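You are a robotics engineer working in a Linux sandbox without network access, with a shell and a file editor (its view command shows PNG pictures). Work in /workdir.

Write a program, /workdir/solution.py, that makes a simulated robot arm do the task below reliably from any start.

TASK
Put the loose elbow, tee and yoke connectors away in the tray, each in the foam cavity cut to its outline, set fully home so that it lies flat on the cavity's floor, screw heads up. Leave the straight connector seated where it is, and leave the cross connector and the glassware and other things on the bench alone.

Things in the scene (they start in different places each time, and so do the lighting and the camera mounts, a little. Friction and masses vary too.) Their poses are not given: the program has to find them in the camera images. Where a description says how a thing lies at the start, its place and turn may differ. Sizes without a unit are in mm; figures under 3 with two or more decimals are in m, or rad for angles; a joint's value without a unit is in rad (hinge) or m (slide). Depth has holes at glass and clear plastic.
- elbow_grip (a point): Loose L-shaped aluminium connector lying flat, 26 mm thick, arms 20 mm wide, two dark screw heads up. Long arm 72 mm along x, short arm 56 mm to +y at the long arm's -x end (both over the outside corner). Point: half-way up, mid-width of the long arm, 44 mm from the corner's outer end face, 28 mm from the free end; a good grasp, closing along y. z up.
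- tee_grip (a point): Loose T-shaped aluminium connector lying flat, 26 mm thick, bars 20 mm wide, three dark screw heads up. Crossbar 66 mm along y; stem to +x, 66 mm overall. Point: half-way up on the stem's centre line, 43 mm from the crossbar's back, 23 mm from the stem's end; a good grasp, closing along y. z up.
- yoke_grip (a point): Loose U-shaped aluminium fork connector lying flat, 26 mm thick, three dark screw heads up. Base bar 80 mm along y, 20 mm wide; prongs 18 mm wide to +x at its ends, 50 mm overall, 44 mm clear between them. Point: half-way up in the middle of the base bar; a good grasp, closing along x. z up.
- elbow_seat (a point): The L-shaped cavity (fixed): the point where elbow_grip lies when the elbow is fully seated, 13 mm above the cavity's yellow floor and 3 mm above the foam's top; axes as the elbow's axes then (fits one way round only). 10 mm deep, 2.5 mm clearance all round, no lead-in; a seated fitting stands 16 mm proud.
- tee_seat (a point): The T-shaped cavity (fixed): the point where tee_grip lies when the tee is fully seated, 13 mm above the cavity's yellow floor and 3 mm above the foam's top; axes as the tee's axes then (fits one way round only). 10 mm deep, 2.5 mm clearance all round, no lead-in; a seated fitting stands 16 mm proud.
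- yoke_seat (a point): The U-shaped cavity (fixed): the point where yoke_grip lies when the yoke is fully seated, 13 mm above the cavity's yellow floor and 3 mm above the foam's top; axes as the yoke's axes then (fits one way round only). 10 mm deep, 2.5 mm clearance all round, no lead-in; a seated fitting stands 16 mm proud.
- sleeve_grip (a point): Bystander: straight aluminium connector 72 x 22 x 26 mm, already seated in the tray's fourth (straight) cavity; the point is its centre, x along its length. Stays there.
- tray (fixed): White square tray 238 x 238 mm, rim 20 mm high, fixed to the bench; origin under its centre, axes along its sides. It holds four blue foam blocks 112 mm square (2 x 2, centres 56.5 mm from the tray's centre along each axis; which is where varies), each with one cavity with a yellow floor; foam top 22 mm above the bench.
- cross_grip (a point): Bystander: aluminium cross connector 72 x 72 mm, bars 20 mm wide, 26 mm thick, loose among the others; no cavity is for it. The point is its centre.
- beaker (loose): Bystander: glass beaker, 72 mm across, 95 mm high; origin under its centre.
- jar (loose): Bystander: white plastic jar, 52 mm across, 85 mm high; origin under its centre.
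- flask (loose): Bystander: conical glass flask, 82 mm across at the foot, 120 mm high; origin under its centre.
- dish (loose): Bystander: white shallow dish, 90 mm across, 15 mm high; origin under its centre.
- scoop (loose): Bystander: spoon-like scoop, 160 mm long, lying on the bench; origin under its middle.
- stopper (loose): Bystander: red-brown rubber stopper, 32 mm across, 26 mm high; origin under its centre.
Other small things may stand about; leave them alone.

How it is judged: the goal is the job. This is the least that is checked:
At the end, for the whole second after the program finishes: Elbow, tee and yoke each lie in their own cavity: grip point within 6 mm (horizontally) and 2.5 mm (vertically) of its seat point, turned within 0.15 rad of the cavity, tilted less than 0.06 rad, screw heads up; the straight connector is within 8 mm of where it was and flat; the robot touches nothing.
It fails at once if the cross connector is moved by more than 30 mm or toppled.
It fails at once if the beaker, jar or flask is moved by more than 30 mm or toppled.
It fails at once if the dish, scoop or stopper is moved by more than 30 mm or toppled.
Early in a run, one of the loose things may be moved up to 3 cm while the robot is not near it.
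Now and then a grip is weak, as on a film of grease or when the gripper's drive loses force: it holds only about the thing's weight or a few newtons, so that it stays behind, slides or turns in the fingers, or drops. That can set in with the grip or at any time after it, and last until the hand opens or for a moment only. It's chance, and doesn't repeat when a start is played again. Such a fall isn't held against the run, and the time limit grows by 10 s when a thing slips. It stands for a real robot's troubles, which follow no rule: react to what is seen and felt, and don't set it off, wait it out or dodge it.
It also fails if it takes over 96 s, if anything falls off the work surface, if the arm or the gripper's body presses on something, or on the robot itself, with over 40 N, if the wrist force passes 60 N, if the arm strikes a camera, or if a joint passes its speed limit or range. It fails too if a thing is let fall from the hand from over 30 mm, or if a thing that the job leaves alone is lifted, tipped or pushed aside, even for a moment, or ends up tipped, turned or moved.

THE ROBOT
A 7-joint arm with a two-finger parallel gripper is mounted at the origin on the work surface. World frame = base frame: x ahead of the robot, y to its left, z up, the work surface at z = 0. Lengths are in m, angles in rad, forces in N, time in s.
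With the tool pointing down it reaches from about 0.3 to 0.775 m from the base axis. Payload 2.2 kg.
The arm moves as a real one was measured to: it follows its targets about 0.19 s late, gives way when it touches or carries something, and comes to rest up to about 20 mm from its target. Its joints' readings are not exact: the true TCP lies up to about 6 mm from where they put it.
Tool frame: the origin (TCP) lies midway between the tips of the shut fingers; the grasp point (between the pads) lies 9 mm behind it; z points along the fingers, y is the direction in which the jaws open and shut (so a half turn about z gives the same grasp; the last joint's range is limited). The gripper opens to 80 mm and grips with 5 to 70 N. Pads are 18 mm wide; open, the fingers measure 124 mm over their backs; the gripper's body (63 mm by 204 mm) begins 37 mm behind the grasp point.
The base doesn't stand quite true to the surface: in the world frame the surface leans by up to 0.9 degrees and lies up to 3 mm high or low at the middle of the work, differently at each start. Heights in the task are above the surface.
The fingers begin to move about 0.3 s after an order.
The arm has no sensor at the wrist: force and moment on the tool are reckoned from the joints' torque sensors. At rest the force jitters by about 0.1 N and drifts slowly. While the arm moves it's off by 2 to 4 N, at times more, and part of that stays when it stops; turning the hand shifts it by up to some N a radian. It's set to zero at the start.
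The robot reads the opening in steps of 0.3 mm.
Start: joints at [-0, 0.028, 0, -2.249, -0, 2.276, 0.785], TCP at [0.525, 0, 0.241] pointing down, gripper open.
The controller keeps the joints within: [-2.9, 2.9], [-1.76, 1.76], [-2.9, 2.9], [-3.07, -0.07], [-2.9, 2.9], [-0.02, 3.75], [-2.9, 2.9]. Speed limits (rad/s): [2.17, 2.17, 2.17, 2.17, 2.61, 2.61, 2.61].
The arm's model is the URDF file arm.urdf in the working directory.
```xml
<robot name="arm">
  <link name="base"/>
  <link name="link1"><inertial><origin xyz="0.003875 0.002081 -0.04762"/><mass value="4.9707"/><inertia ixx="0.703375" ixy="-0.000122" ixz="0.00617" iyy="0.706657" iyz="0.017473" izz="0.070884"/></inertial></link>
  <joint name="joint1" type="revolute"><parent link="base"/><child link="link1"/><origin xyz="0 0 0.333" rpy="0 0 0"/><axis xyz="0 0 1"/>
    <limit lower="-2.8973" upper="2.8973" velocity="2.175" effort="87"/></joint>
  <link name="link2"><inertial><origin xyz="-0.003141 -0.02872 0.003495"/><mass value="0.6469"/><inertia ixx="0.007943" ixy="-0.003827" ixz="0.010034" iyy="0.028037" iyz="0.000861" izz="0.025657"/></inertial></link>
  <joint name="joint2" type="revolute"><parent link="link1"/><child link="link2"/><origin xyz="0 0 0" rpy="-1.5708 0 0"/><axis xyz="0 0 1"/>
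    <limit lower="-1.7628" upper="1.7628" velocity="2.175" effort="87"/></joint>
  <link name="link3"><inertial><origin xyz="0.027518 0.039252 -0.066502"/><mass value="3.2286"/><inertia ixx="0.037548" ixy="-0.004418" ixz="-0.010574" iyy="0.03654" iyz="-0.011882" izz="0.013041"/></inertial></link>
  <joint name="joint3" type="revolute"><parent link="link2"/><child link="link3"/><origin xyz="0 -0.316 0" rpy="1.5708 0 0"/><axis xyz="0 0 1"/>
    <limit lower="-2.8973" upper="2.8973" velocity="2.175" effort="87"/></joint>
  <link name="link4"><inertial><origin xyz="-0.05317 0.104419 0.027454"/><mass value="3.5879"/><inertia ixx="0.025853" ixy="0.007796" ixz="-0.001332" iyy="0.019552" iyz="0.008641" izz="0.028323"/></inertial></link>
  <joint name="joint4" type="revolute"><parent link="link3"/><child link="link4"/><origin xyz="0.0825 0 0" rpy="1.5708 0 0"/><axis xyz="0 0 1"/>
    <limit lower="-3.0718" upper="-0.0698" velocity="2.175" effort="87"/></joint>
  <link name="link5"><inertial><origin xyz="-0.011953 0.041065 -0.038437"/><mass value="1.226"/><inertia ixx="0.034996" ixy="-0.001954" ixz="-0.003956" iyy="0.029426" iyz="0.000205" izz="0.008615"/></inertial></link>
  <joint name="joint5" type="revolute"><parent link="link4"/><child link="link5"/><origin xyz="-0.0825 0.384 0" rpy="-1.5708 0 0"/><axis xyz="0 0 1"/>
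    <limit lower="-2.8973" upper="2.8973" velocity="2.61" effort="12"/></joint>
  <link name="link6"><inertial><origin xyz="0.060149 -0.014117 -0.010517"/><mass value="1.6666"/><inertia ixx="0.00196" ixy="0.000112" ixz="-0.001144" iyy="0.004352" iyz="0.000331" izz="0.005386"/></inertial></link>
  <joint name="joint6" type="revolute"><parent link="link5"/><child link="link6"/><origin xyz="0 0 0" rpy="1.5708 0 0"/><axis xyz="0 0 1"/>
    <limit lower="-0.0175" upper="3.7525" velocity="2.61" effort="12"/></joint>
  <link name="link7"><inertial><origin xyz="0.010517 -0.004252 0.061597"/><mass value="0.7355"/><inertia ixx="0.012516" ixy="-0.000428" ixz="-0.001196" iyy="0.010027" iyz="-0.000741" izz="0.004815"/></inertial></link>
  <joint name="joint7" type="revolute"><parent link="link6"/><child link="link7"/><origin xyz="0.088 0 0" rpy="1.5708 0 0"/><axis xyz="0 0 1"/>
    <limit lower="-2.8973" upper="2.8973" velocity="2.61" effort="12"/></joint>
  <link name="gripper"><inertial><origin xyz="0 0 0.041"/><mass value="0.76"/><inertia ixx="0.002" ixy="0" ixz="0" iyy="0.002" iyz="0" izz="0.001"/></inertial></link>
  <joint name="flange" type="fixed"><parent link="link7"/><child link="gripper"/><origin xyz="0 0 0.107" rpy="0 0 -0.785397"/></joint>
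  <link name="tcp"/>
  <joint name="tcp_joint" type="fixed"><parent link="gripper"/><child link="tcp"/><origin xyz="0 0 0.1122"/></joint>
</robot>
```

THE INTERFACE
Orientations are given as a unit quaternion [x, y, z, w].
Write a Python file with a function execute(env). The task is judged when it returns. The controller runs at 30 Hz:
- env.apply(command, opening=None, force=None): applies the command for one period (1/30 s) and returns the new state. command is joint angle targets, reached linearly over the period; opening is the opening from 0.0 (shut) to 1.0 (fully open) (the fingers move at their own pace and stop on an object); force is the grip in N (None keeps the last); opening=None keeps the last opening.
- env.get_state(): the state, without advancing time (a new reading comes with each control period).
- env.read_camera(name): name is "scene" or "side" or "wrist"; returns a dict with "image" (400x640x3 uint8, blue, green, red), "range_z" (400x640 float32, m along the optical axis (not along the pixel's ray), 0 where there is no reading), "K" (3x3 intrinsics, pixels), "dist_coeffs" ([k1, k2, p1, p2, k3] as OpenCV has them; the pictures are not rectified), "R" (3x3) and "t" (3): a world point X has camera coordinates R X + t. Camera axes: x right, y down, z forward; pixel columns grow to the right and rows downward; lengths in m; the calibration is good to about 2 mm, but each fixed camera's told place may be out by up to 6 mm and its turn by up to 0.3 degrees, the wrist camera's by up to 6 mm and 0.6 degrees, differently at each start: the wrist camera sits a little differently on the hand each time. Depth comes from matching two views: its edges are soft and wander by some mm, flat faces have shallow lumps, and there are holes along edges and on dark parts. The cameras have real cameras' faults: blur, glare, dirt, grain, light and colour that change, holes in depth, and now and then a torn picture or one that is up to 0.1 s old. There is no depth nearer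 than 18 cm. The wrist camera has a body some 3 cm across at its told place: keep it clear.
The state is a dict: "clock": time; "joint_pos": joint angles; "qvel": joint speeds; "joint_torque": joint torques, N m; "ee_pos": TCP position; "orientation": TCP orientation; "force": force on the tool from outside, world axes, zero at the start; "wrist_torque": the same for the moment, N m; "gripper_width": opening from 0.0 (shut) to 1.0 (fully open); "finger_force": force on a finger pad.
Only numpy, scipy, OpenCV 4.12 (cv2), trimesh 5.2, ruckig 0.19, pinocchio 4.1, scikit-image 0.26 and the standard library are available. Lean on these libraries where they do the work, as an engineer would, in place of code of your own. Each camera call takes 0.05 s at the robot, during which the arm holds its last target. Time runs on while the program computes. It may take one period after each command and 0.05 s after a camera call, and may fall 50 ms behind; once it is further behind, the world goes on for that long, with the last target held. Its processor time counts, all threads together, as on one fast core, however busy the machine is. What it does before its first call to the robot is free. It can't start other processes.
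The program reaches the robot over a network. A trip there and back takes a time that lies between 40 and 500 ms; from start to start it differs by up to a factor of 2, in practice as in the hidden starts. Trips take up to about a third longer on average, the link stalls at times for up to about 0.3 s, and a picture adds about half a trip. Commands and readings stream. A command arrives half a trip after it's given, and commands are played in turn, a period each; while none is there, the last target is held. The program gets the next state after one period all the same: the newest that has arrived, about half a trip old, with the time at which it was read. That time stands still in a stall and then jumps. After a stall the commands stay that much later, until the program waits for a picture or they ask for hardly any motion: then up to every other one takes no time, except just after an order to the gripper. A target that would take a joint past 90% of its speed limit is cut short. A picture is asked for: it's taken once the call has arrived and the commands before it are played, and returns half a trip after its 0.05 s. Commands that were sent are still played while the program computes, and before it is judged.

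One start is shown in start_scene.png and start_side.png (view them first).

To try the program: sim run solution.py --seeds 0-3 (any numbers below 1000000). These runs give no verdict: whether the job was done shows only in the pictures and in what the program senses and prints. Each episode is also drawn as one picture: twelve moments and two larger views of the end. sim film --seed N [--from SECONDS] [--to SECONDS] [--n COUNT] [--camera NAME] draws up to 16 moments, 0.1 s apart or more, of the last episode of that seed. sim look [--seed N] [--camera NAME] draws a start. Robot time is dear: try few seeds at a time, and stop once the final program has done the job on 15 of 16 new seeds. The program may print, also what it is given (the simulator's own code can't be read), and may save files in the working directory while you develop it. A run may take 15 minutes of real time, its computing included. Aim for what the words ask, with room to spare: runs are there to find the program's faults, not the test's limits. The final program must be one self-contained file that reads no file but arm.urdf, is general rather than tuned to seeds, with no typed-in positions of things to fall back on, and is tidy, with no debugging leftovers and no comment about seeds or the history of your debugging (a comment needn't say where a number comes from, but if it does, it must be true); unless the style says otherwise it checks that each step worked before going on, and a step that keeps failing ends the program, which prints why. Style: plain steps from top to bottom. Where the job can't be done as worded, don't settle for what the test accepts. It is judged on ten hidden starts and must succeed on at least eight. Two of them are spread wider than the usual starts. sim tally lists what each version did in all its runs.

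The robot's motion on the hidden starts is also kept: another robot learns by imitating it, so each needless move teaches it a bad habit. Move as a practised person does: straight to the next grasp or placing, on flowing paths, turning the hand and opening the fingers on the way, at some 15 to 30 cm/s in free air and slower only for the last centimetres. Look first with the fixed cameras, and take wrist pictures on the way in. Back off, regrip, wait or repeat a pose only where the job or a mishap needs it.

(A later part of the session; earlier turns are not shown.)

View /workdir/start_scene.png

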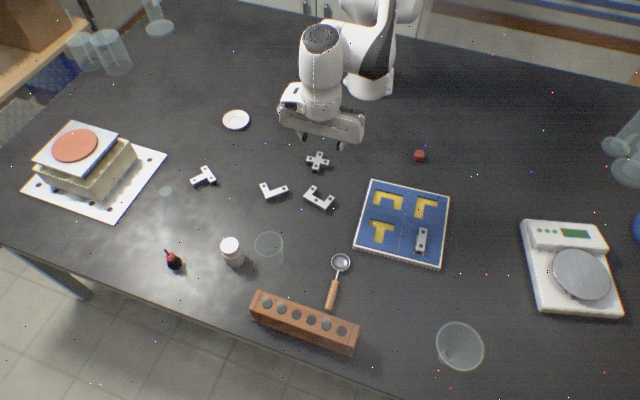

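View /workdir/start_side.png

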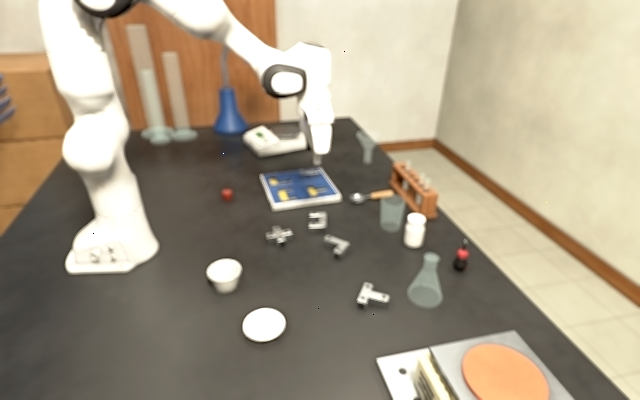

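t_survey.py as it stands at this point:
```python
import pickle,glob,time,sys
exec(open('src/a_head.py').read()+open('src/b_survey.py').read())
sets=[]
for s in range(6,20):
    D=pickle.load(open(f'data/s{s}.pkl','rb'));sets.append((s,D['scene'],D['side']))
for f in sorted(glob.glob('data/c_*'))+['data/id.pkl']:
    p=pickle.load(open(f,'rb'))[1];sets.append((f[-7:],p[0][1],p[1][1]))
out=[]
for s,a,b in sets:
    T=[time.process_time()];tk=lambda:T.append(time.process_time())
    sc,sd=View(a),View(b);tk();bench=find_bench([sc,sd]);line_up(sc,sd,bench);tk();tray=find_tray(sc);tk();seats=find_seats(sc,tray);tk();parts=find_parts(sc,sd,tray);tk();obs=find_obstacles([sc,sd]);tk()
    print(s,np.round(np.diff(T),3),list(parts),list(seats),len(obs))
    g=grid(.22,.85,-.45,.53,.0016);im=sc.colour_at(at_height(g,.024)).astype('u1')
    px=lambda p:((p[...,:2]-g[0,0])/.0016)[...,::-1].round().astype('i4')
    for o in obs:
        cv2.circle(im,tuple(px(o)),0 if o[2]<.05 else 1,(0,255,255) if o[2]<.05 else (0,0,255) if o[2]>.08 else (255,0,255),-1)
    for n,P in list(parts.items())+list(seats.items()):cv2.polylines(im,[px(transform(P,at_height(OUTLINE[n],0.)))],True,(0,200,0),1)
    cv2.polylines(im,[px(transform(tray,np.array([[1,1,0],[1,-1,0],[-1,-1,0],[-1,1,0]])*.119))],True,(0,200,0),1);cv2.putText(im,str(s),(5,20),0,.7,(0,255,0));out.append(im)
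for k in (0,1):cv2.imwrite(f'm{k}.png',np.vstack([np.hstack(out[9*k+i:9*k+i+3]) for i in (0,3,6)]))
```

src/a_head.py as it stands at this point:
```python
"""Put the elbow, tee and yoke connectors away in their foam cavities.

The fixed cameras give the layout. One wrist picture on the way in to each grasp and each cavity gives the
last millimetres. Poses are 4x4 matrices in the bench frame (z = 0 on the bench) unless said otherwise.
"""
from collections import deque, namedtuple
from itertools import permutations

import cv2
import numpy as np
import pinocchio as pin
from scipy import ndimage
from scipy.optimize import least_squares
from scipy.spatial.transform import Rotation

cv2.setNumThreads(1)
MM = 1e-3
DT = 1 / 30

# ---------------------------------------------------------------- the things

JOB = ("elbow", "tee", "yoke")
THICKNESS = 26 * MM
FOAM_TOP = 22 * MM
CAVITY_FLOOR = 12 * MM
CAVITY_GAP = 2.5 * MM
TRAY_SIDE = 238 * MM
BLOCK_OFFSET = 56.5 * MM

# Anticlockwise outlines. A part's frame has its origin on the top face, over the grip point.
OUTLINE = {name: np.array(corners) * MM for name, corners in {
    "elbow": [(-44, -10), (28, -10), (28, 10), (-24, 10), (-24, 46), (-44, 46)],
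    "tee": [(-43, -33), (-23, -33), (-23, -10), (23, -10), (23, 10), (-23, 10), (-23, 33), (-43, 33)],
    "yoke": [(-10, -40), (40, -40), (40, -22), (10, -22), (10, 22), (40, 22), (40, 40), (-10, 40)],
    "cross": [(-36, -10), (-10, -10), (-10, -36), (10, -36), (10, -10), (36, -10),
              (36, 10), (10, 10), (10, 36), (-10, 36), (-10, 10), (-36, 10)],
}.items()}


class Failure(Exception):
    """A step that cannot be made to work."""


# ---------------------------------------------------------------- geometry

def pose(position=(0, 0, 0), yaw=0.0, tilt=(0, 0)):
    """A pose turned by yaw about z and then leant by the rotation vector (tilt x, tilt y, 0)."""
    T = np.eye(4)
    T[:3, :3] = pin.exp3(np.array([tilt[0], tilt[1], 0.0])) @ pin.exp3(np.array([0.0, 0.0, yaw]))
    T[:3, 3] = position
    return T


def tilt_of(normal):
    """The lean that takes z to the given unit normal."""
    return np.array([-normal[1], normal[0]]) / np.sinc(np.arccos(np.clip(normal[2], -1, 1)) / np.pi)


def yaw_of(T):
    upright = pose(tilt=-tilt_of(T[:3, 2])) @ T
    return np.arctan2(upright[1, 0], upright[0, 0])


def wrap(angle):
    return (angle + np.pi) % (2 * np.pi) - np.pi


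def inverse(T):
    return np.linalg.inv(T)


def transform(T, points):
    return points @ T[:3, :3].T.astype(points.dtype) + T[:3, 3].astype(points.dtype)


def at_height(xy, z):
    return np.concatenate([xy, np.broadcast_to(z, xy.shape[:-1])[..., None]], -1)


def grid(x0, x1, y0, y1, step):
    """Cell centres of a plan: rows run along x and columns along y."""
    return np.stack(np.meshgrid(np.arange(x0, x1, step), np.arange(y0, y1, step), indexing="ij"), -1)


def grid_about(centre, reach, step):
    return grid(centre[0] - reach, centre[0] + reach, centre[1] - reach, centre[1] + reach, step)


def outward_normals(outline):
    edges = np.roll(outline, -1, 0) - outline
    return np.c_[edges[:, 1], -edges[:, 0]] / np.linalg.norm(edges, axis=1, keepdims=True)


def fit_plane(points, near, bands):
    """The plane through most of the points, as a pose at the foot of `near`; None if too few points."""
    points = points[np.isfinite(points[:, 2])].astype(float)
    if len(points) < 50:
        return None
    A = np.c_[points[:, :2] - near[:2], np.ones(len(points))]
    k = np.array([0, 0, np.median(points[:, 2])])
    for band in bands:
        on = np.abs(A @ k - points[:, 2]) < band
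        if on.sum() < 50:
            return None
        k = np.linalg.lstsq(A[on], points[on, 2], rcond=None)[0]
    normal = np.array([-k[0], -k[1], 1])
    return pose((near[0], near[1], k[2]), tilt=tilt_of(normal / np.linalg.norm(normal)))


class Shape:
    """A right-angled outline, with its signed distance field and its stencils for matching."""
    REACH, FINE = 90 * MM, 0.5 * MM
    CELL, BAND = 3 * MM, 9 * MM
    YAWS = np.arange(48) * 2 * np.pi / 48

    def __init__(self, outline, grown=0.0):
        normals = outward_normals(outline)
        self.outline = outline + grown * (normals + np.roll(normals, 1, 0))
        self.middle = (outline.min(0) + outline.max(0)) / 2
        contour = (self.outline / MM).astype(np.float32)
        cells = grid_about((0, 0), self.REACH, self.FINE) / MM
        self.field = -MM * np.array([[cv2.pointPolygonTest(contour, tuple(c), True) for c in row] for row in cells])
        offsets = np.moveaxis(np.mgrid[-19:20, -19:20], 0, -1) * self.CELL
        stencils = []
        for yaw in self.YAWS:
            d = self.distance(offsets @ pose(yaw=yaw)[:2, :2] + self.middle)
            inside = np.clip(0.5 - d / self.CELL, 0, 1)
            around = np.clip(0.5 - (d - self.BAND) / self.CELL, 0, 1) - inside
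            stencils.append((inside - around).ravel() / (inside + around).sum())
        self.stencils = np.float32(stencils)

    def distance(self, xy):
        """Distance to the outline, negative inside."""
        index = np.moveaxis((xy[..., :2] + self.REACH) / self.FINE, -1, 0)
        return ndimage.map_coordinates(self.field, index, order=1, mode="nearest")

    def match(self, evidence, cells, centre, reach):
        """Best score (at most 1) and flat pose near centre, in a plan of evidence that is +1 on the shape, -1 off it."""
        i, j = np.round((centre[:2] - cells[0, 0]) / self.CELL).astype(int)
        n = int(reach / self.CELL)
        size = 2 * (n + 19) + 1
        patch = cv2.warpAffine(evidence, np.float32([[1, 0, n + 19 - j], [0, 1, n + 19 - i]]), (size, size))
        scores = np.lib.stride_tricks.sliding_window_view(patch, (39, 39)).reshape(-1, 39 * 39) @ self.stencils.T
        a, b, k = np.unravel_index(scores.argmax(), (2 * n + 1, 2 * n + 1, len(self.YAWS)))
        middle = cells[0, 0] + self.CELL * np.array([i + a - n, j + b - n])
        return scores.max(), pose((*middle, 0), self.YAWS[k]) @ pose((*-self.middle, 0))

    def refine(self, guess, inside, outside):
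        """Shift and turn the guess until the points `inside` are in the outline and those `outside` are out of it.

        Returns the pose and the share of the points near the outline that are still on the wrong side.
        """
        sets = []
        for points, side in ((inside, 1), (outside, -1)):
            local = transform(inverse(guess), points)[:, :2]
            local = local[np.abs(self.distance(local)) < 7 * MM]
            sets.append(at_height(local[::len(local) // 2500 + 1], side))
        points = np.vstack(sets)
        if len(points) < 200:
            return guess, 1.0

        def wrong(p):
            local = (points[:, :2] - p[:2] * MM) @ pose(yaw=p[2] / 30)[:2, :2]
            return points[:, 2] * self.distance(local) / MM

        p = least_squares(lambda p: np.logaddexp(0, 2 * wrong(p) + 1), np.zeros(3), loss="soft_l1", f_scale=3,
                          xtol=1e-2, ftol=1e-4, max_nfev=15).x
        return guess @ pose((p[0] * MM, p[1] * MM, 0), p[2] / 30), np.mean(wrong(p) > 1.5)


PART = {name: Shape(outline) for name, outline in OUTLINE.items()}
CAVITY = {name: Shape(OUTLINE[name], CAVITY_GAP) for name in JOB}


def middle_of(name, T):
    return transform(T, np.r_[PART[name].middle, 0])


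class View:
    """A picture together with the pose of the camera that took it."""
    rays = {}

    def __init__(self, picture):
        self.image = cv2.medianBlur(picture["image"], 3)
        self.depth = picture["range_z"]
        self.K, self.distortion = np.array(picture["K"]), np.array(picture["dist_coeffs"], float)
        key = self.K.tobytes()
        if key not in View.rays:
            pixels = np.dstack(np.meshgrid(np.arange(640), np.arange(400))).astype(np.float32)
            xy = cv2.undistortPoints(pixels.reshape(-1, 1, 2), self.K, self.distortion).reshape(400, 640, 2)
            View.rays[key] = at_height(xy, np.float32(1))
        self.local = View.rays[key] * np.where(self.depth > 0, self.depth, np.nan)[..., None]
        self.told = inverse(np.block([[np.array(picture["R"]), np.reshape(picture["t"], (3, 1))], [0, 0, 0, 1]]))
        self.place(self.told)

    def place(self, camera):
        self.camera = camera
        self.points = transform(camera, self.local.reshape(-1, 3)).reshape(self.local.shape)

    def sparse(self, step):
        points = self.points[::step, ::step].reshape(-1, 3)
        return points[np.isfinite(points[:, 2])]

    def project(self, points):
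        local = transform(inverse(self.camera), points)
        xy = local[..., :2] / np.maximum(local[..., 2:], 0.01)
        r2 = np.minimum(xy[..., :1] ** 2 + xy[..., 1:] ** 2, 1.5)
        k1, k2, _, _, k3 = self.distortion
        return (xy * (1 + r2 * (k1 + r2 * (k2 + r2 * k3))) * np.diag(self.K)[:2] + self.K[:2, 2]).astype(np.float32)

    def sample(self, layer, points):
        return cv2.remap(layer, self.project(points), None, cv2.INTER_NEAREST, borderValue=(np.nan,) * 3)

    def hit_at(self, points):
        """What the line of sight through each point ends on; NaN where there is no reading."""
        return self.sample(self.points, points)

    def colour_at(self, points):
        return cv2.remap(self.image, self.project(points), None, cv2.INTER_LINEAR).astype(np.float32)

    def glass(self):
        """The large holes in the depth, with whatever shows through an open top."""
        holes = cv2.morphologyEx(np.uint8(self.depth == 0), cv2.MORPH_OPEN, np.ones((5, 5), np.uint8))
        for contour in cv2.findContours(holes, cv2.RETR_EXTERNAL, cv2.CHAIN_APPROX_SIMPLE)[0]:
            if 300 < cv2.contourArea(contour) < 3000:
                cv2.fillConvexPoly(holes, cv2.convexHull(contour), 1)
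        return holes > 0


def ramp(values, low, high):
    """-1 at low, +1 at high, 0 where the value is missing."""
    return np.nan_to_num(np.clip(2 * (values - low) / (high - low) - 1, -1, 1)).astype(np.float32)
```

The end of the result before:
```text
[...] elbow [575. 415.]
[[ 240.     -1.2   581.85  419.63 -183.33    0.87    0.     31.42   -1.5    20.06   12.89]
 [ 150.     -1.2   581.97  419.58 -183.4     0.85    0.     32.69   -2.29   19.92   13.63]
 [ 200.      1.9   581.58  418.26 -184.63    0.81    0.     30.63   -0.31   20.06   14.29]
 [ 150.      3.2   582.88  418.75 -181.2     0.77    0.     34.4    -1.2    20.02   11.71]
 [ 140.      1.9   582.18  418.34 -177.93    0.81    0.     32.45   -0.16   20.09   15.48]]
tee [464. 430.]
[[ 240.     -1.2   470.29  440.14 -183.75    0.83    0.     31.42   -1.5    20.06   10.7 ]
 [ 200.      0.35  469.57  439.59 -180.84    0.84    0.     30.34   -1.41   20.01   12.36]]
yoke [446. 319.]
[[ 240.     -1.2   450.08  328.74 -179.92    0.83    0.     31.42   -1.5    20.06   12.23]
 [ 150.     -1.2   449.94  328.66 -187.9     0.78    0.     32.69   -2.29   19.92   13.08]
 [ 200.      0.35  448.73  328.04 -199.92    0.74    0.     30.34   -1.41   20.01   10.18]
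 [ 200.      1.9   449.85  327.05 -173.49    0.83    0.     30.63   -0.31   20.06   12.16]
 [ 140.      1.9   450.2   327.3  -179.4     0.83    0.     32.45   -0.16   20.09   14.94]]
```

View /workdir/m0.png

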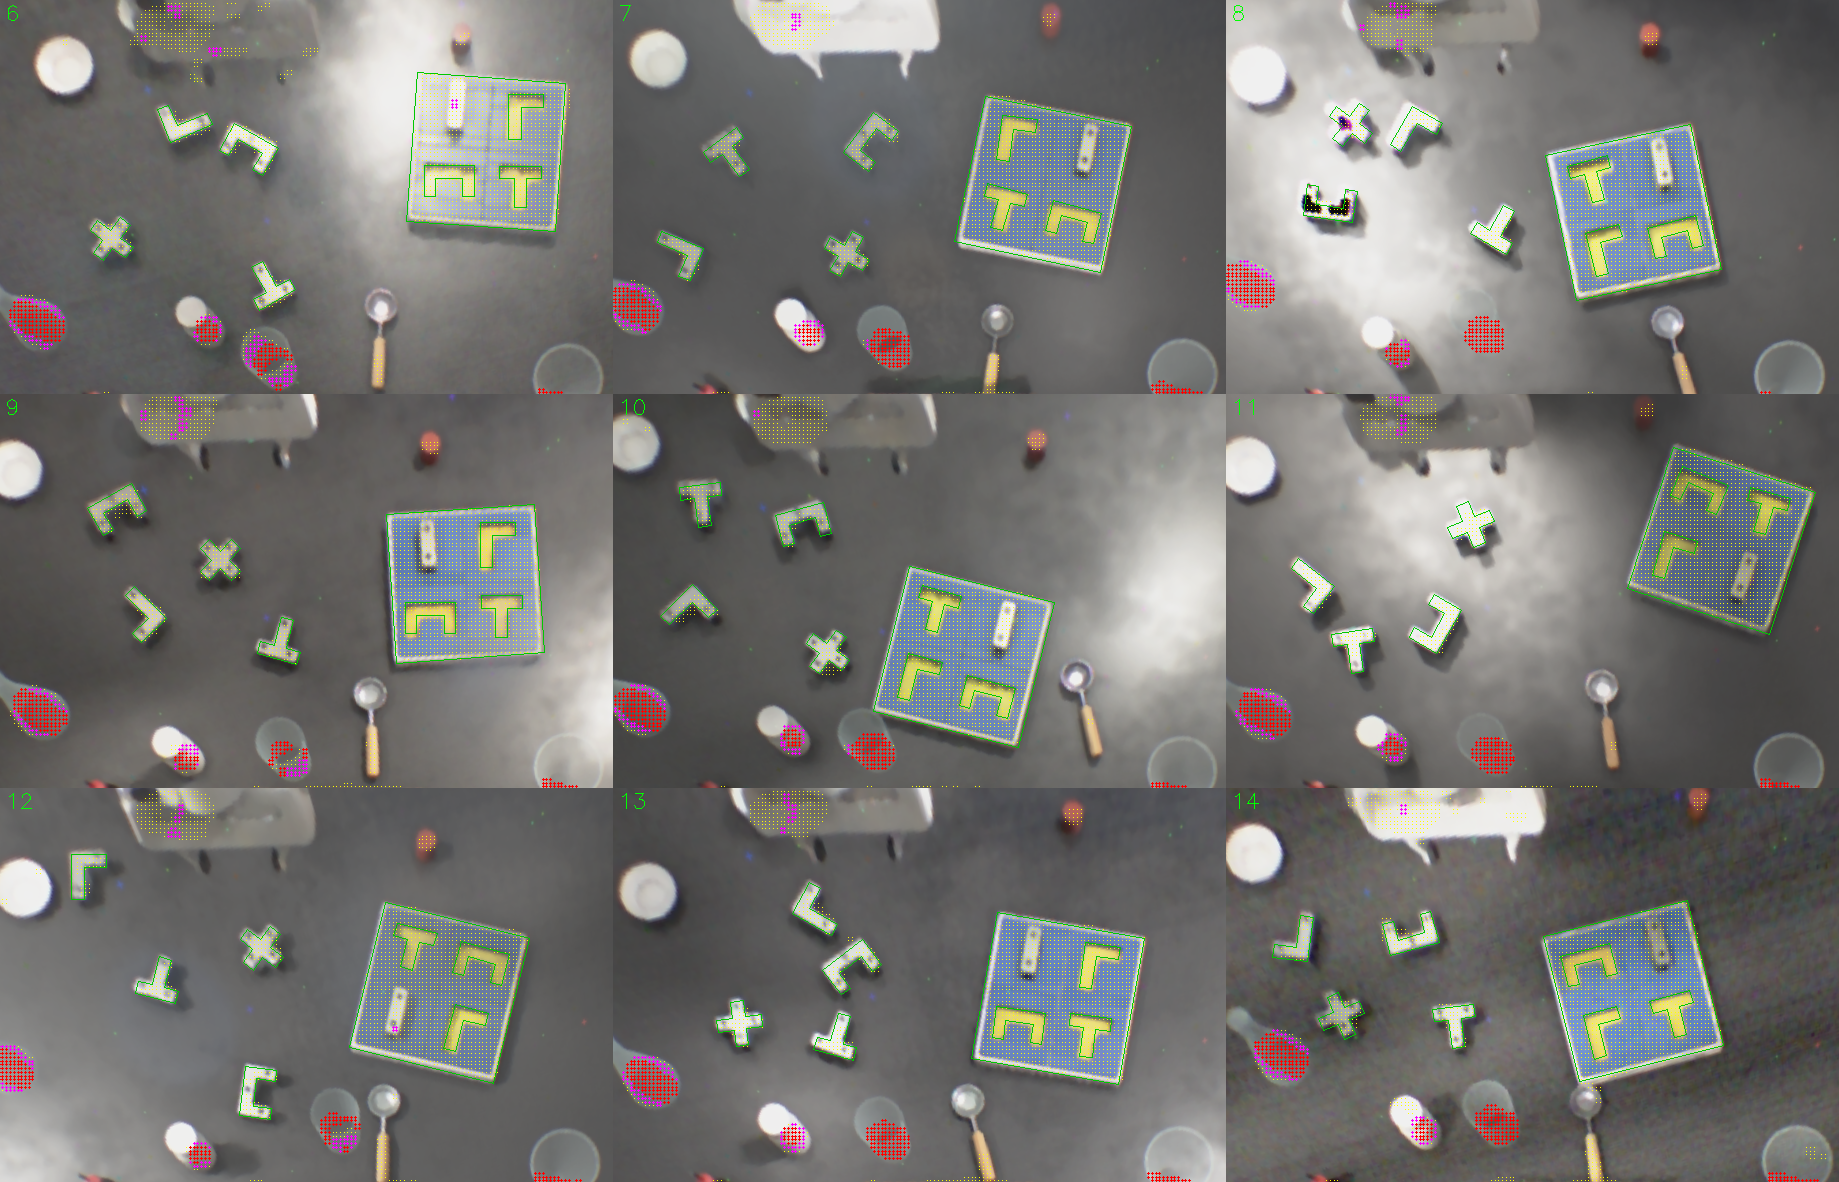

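```bash
cd /workdir; cat >> src/d_wrist.py <<'E'
def locate_seat(view, name, expected):
    """The part's seated pose, from the rim of its cavity; None if the cavity is not plainly seen."""
    cells = grid_about(middle_of(name, expected), 0.09, Shape.CELL)
    height = view.hit_at(at_height(cells, FOAM_TOP))[..., 2]
    evidence = np.where(height > FOAM_TOP + 5 * MM, 0, ramp(-height, 1 * MM - FOAM_TOP, 6 * MM - FOAM_TOP))
    score, flat = CAVITY[name].match(evidence, cells, middle_of(name, expected), 21 * MM)
    if score < 0.45 or abs(wrap(yaw_of(flat) - yaw_of(expected))) > 0.3:
        return None
    p = view.near(flat, 80 * MM)
    flat, misfit = CAVITY[name].refine(flat, p[p[:, 2] < FOAM_TOP - 7 * MM], p[np.abs(p[:, 2] - FOAM_TOP) < 3 * MM])
    return pose((0, 0, CAVITY_FLOOR + THICKNESS)) @ flat if misfit < 0.02 else None


def locate_part(view, name, expected):
    """The pose of a part that lies flat near where it is expected; None if it is not plainly seen."""
    centre, top = middle_of(name, expected), expected[2, 3]
    cells = grid_about(centre, 0.11, Shape.CELL)
    evidence = ramp(view.hit_at(at_height(cells, top))[..., 2], top - 12 * MM, top - 4 * MM)
    score, flat = PART[name].match(evidence, cells, centre, 48 * MM)
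    if score < 0.5 or any(shape.match(evidence, cells, middle_of(name, flat), 18 * MM)[0] > score + 0.02 for shape in PART.values()):
        return None
    p = view.near(flat, 80 * MM)
    flat, misfit = PART[name].refine(flat, p[np.abs(p[:, 2] - top) < 7 * MM], p[p[:, 2] < top - 14 * MM])
    return pose((0, 0, top)) @ flat if misfit < 0.05 else None


E
python - <<'E'
s=open('src/a_head.py').read()
s=s.replace('''    def project(self''','''    def near(self, T, radius):
        return self.points[np.hypot(self.points[..., 0] - T[0, 3], self.points[..., 1] - T[1, 3]) < radius]

    def project(self''')
open('src/a_head.py','w').write(s)
E
cat > src/e_plan.py <<'E'
# ---------------------------------------------------------------- grasps and paths

GRIP_DEPTH = 12.5 * MM      # fingertips below the part's top, which keeps them 3.5 mm above the foam
GRIP_FORCE = 50.0
PART_WEIGHT = 1.6
OPENING, NARROW_OPENING = 44 * MM, 33 * MM
LOOK_HEIGHT = 110 * MM      # TCP above what it looks at, which keeps that within the wrist camera's depth range
FAST, TURN_RATE, SLOW, CREEP = 0.27, 1.6, 0.07, 0.025

# Places to grip, in the part's frame: x and y in mm, the bar's direction, and a cost for being far from the
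# centre of mass. Each can be taken either way round.
GRIPS = {
    "elbow": [(-5, 0, 0, 0), (6, 0, 0, 0.6), (17, 0, 0, 1.5), (-34, 27, np.pi / 2, 1.5), (-34, 36, np.pi / 2, 2)],
    "tee": [(-5, 0, 0, 0), (4, 0, 0, 0.6), (13, 0, 0, 1.5), (-33, 25, np.pi / 2, 2.5), (-33, -25, np.pi / 2, 2.5)],
    "yoke": [(0, 0, np.pi / 2, 0), (0, 6, np.pi / 2, 0.8), (0, -6, np.pi / 2, 0.8), (27, 31, 0, 2), (27, -31, 0, 2)],
}

Grasp = namedtuple("Grasp", "cost name grip station opening")


def clearances(hand, obstacles, opening):
    """The distances from fingertips, knuckles, gripper body and wrist camera to the nearest obstacle."""
    half = opening / 2 / MM
    boxes = np.array([(-11, 11, -half - 16, half + 16, 0), (-13, 13, -half - 24, half + 24, 17),
                      (-32, 32, -102, 102, 46), (32, 106, 0, 46, 72)]) * MM
    p = transform(inverse(hand), obstacles[np.linalg.norm(obstacles[:, :2] - hand[:2, 3], axis=1) < 0.17])
    if not len(p):
        return np.full(4, 0.05)
    x0, x1, y0, y1, bottom = boxes.T[..., None]
    gaps = np.maximum([np.maximum(x0 - p[:, 0], p[:, 0] - x1), np.maximum(y0 - p[:, 1], p[:, 1] - y1), bottom - p[:, 2]], 0)
    return np.minimum(np.linalg.norm(gaps, axis=0).min(1), 0.05)


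def without(obstacles, name, T, margin):
    """The obstacles other than this part itself."""
    local = transform(inverse(T), obstacles)
    return obstacles[(PART[name].distance(local) > margin) | (local[:, 2] > 22 * MM)]


def turns(yaw, near):
    """The ways to unwrap a yaw, the nearest first."""
    nearest = near + wrap(yaw - near)
    return nearest, nearest - np.copysign(2 * np.pi, nearest - near)


def choose_grasp(arm, name, part, seat, obstacles):
    """The grasp that is clear at both ends, within the joints' ranges and quickest; None if there is none."""
    options = []
    tall = obstacles[obstacles[:, 2] > TALL]
    for x, y, direction, cost in GRIPS[name]:
        for flip in (0, np.pi):
            grip = pose((x * MM, y * MM, -GRIP_DEPTH), direction + flip)
            take, put = part @ grip, seat @ grip
            opening = OPENING if clearances(take, obstacles, OPENING)[:2].min() > 9 * MM else NARROW_OPENING
            room = np.r_[clearances(take, obstacles, opening), clearances(put, tall, NARROW_OPENING)]
            wanted = np.array([8, 8, 20, 20, 8, 8, 20, 20]) * MM
            cramped = 8 * np.sum(np.maximum(1 - room / wanted, 0) ** 2) + 20 * np.sum(room == 0)
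            for take_yaw in turns(yaw_of(take), arm.station[3]):
                for put_yaw in turns(yaw_of(put), take_yaw):
                    reaching = max(np.linalg.norm(take[:2, 3] - arm.station[:2]) / FAST, abs(take_yaw - arm.station[3]) / TURN_RATE)
                    turning = abs(put_yaw - take_yaw) / TURN_RATE + 0.3 * abs(take_yaw - arm.station[3])
                    options.append((cost + cramped + 0.5 * (reaching + turning), grip, opening, take_yaw, put_yaw))
    for cost, grip, opening, take_yaw, put_yaw in sorted(options, key=lambda option: option[0]):
        station = arm.reach(part @ grip, take_yaw)
        if station is not None and arm.reach(seat @ grip, put_yaw) is not None:
            return Grasp(cost, name, grip, station, opening)
    return None


def station_near(arm, hand):
    for yaw in turns(yaw_of(hand), arm.station[3]):
        station = arm.reach(hand, yaw)
        if station is not None:
            return station
    raise Failure(f"the hand cannot reach {np.round(hand[:3, 3], 3)}")


def lifted(station, height):
    return station + np.r_[0, 0, height, 0, 0, 0, 0]


def smooth_path(start, legs, rounding=0.45):
    """Stations, one a period, along straight legs (station, speed), with the corners and the ends rounded in time."""
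    stations, times = [start], [0.0]
    for station, speed in legs:
        change = np.abs(station - stations[-1])
        times.append(times[-1] + max(np.linalg.norm(change[:3]) / speed, change[3] / TURN_RATE, change[4:].max() / 0.6, 1e-3))
        stations.append(station)
    window = np.hanning(round(rounding / DT) + 2)[1:-1]
    t = np.arange(2 - len(window), np.ceil(times[-1] / DT) + len(window)) * DT
    return np.stack([np.convolve(np.interp(t, times, column), window / window.sum(), "valid")
                     for column in np.transpose(stations)], 1)


def clearest(paths, obstacles):
    """The first of the paths that keeps off the tall things as well as its ends do, or else the last."""
    tall = obstacles[obstacles[:, 2] > TALL]
    for path in paths:
        room = np.array([clearances(Arm.hand_for(station), tall, OPENING) for station in (*path[::3], path[-1])])
        if np.all(room >= np.minimum(np.minimum(room[0], room[-1]) - 2 * MM, 25 * MM)):
            break
    return path


def path_across(start, goal, obstacles, first_speed=FAST):
    """Up from the start and over to a goal in free air."""
    def legs(height):
        rise = max(height - start[2], 0)
        over = [(lifted(goal, height - goal[2]), FAST)] if height > goal[2] + 10 * MM else []
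        return [(lifted(start, min(rise, 10 * MM)), first_speed), (lifted(start, rise), FAST), *over, (goal, FAST)]
    return clearest((smooth_path(start, legs(height)) for height in np.array([85, 115, 145, 180]) * MM), obstacles)


def path_down(start, goal, last, last_speed, obstacles):
    """From free air into line over the goal, then straight down, slowly over the last stretch."""
    drop = start[2] - goal[2]
    heights = [last + share * (drop - last) for share in (0.35, 0.7, 1.0)]
    return clearest((smooth_path(start, [(lifted(goal, height), 0.2), (lifted(goal, last), 0.18), (goal, last_speed)])
                     for height in heights), obstacles)


E
cat > src/f_job.py <<'E'
def wrist_view(w):
    arm=w.arm
    arm.wait(0.1)
    view = arm.picture("wrist")
    q = np.array(arm.state["joint_pos"])
    if abs(arm.width-OPENING)<1*MM:
        p=camera_from_fingers(view, w.mount, OPENING)
        if p is not None: w.fits.append(p)
    p=np.median(w.fits,0)
    mount=pose(p[:3] * MM) @ w.mount @ pose(yaw=p[3] / 100)
    for _ in range(2):
        view.place(arm.hand_at(q)@mount)
        P=view.sparse(5);on=over_tray(w.tray,P,-15*MM);P[on,2]-=FOAM_TOP;P=P[on|~over_tray(w.tray,P,15*MM)]
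        pl=fit_plane(P,arm.hand[:3,3],np.array([8,4,2,1.5])*MM)
        e=arm.reading_error.copy();e[4:6]-=np.linalg.solve(arm.jacobian(q,arm.tcp)[3:5,4:6],tilt_of(pl[:3,2]))
        arm.reframe(arm.bench@pose((0,0,pl[2,3])),e)
    view.place(arm.hand_at(q)@mount)
    return view
class W:pass
def execute(env):
    model=pin.buildModelFromUrdf("arm.urdf")
    w=W();arm=w.arm=Arm(env,model);w.fits=[]
    arm.opening=OPENING
    env.apply(arm.q,OPENING/MAX_OPENING)
    scene,side=arm.picture('scene'),arm.picture('side')
    bench=find_bench([scene,side]);line_up(scene,side,bench);arm.reframe(bench,arm.reading_error)
    w.tray=tray=find_tray(scene);seats=find_seats(scene,tray);parts=find_parts(scene,side,tray);obs=find_obstacles([scene,side])
    arm.wait(1,lambda:abs(arm.width-OPENING)<.5*MM)
    v=arm.picture('wrist');w.mount=inverse(arm.hand)@inverse(bench)@v.told;w.fits.append(camera_from_fingers(v,w.mount,OPENING));print(w.fits)
    todo=list(JOB)
    err=lambda:np.round(np.r_[(arm.hand[:3,3]-arm.station[:3]),wrap(yaw_of(arm.hand)-arm.station[3]),tilt_of(arm.hand[:3,2])-arm.station[4:6]]*1e3,1)
    while todo:
        g=min((choose_grasp(arm,n,parts[n],seats[n],without(obs,n,parts[n],12*MM)) for n in todo),key=lambda g:g.cost);n=g.name;todo.remove(n)
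        obs=without(obs,n,parts[n],12*MM)
        print(arm.state['clock'],n,g.cost,g.station.round(3),g.grip[:2,3],g.opening)
        path=path_across(arm.station,lifted(g.station,LOOK_HEIGHT+GRIP_DEPTH),obs)
        arm.follow(path[:12]);arm.opening=OPENING;arm.follow(path[12:])
        v=wrist_view(w);part=locate_part(v,n,parts[n]);print(' hover err',err(),'moved',(part[:2,3]-parts[n][:2,3]).round(4),arm.reading_error[4:6].round(4))
        st=station_near(arm,part@g.grip);arm.opening=g.opening
        path=path_down(arm.station,st,12*MM,SLOW,obs)
        arm.follow(path[:-5]);arm.opening,arm.force=0,GRIP_FORCE;arm.follow(path[-5:])
        arm.wait(1.5,lambda:arm.state['finger_force']>10);print(' grasp err',err(),arm.width,arm.state['finger_force'])
        held=inverse(g.grip);arm.load=PART_WEIGHT
        h=seats[n]@g.grip;m=transform(inverse(h),middle_of(n,seats[n]))
        hv=h@pose((m[0]-32*MM,0,0));hv[2,3]=FOAM_TOP+LOOK_HEIGHT+10*MM
        arm.follow(path_across(arm.station,station_near(arm,hv),obs,0.12))
        v=wrist_view(w);seat=locate_seat(v,n,seats[n]);print(' hover err',err(),'moved',(seat[:2,3]-seats[n][:2,3]).round(4),arm.width,arm.state['finger_force'])
        NOTE(dict(kind='held',name=n,grip=g.grip,hand=arm.hand,camera=v.camera,seat=seat))
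        st=station_near(arm,seat@g.grip)
        arm.follow(path_down(arm.station,lifted(st,-3*MM),19*MM,CREEP,obs))
        arm.wait(.3);print(' seat err',err(),arm.state['force'])
        arm.opening=NARROW_OPENING;arm.load=0;arm.step(arm.station)
        rel=inverse(arm.hand);cam=arm.hand;v2=arm.picture('wrist');p=np.median(w.fits,0)
        NOTE(dict(kind='seated',name=n,grip=g.grip,hand=arm.hand,camera=arm.hand@pose(p[:3] * MM) @ w.mount @ pose(yaw=p[3] / 100),seat=seat))
        arm.wait(1,lambda:arm.width>24*MM)
    hv=pose((*tray[:2,3],.25),arm.station[3])@pose((40*MM,-10*MM,0))
    arm.follow(path_across(arm.station,station_near(arm,hv),obs));v=wrist_view(w)
    for n in JOB:
        T=locate_part(v,n,seats[n]);print(n,None if T is None else T[:3,3].round(4))
    print(np.round(w.fits,2),arm.state['clock'])
E
cat > src/z_log.py <<'E'


import pickle as _pk, traceback as _tb
_LOG=dict(steps=[],pics=[],notes=[])
def NOTE(d): _LOG['notes'].append(dict(d,pic=len(_LOG['pics'])-1,step=len(_LOG['steps'])))
_step=Arm.step
def _s(self,st):
    _step(self,st);_LOG['steps'].append((self.station,self.q,self.state,self.hand,self.opening))
Arm.step=_s
class _Env:
    def __init__(s,e):s.e=e;s.apply=e.apply;s.get_state=e.get_state
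    def read_camera(s,n):
        c=s.e.read_camera(n);_LOG['pics'].append((n,c,s.e.get_state(),len(_LOG['steps'])));return c
_ex=execute
def execute(env):
    try:_ex(_Env(env))
    except Exception:print(_tb.format_exc())
    f='data/r_%.5f.pkl'%_LOG['pics'][0][1]['t'][0];print('LOG',f);_pk.dump(_LOG,open(f,'wb'))
E
cat > run.sh <<'E'
cd /workdir; cat src/[a-f]_*.py src/z_log.py > dev.py
sim run dev.py --seeds $1 | tee out.txt | grep -v -E "LOG|printed:"
awk '/^seed .*: /{s=$2;gsub(":","",s)} /LOG/{system("mv "$2" data/r"s".pkl")}' out.txt
E
bash run.sh 7,11
```

```text
seed 7: ran (5.96 s, 0.33 s of it while the program computed)
  peaks (forces smoothed over 0.04 s; joint_speed as a share of its limit): {'wrist_N': 1.95, 'joint_speed': 0.39}
    [array([-1.43896511, -2.25071317, -2.03473156,  0.46369629])]
    1.1333 yoke 0.6708503460271666 [ 0.437 -0.05   0.014 -0.654 -0.     0.     0.   ] [0. 0.] 0.044
     hover err [ -4.1  -3.4  -1.1 -11.   -1.4  -2.2] moved [0.0078 0.    ] [0.0255 0.0039]
     grasp err [ 2.7 -0.1  0.3 -0.6  0.6 -0.5] 0.019527950310559008 50.00388264656067
    Traceback (most recent call last):
      File "/workdir/dev.py", line 768, in execute
        try:_ex(_Env(env))
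            ~~~^^^^^^^^^^^
      File "/workdir/dev.py", line 738, in execute
        arm.follow(path_across(arm.station,station_near(arm,hv),obs,0.12))
                                           ~~~~~~~~~~~~^^^^^^^^
      File "/workdir/dev.py", line 646, in station_near
        raise Failure(f"the hand cannot reach {np.round(hand[:3, 3], 3)}")
    program.Failure: the hand cannot reach [0.569 0.321 0.142]
    
seed 11: ran (36.93 s, 0.49 s of it while the program computed)
  peaks (forces smoothed over 0.04 s; joint_speed as a share of its limit): {'wrist_N': 17.23, 'joint_speed': 0.39}
    [array([ 3.67742044,  1.33189258,  0.72707729, -0.55311687])]
    1.1167 tee 0.6377868896128285 [ 0.637 -0.244  0.014  0.131 -0.     0.     0.   ] [-0.005  0.   ] 0.044
     hover err [ 4.4 -6.4 -7.1  3.3  0.6 -4. ] moved [0.0029 0.0091] [ 0.0393 -0.0039]
     grasp err [ 1.6 -1.1 -0.4 -0.  -1.9 -3.7] 0.019527950310559008 41.72191143035889
     hover err [-2.5  6.3 -0.3 -3.6 -1.7 -0.4] moved [0.0097 0.0066] 0.019527950310559008 49.67894375324249
     seat err [ 1.3  1.4  4.3  0.8  1.1 -1.5] [-1.18033246 -0.24459825  3.64060544]
    11.4917 yoke 1.5694183258119259 [ 0.595 -0.103  0.014 -0.524 -0.     0.     0.   ] [0. 0.] 0.044
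     hover err [ 3.3 -5.1 -0.8  4.9  1.4 -1.3] moved [0.0056 0.0093] [0.0376 0.0039]
     grasp err [ 2.3 -0.9 -1.1 -0.5 -0.4 -2.4] 0.019527950310559008 44.21335816383362
     hover err [-2.6  2.9  3.   5.5  2.4 -3.6] moved [0.0088 0.0032] 0.019527950310559008 49.997981786727905
     seat err [ 0.5  1.2  1.7  0.2  1.6 -0.9] [0.8184954  1.25509448 2.50814429]
    22.2417 elbow 1.9095021816733784 [ 0.512 -0.312  0.014  0.785 -0.     0.     0.   ] [-0.005  0.   ] 0.044
     hover err [ 3.2 -5.5 -1.9  3.6  2.3 -1.6] moved [ 0.0077 -0.0142] [ 0.034  -0.0066]
     grasp err [ 1.2 -0.3  1.2 -0.8  1.6 -0.9] 0.019527950310559008 49.97242569923401
     hover err [ 0.   5.6  0.4  3.7 -2.   1.3] moved [0.0051 0.0055] 0.019527950310559008 49.97171759605408
     seat err [-3.5  1.3  3.6  5.  -3.4  8.6] [-3.98797813  4.22334274  6.46662007]
    elbow [0.4885 0.2517 0.038 ]
    tee [0.4278 0.416  0.038 ]
    yoke [0.3672 0.3158 0.038 ]
    [[ 3.68  1.33  0.73 -0.55]
     [ 3.6   1.36  0.73 -0.71]
     [ 3.74  1.32  0.77 -0.51]
     [ 3.72  1.3   0.77 -0.55]] 35.4583
seed 7 drawn, picture: /workdir/pics/film_23_7.png
seed 11 drawn, picture: /workdir/pics/film_23_11.png
2 run
```

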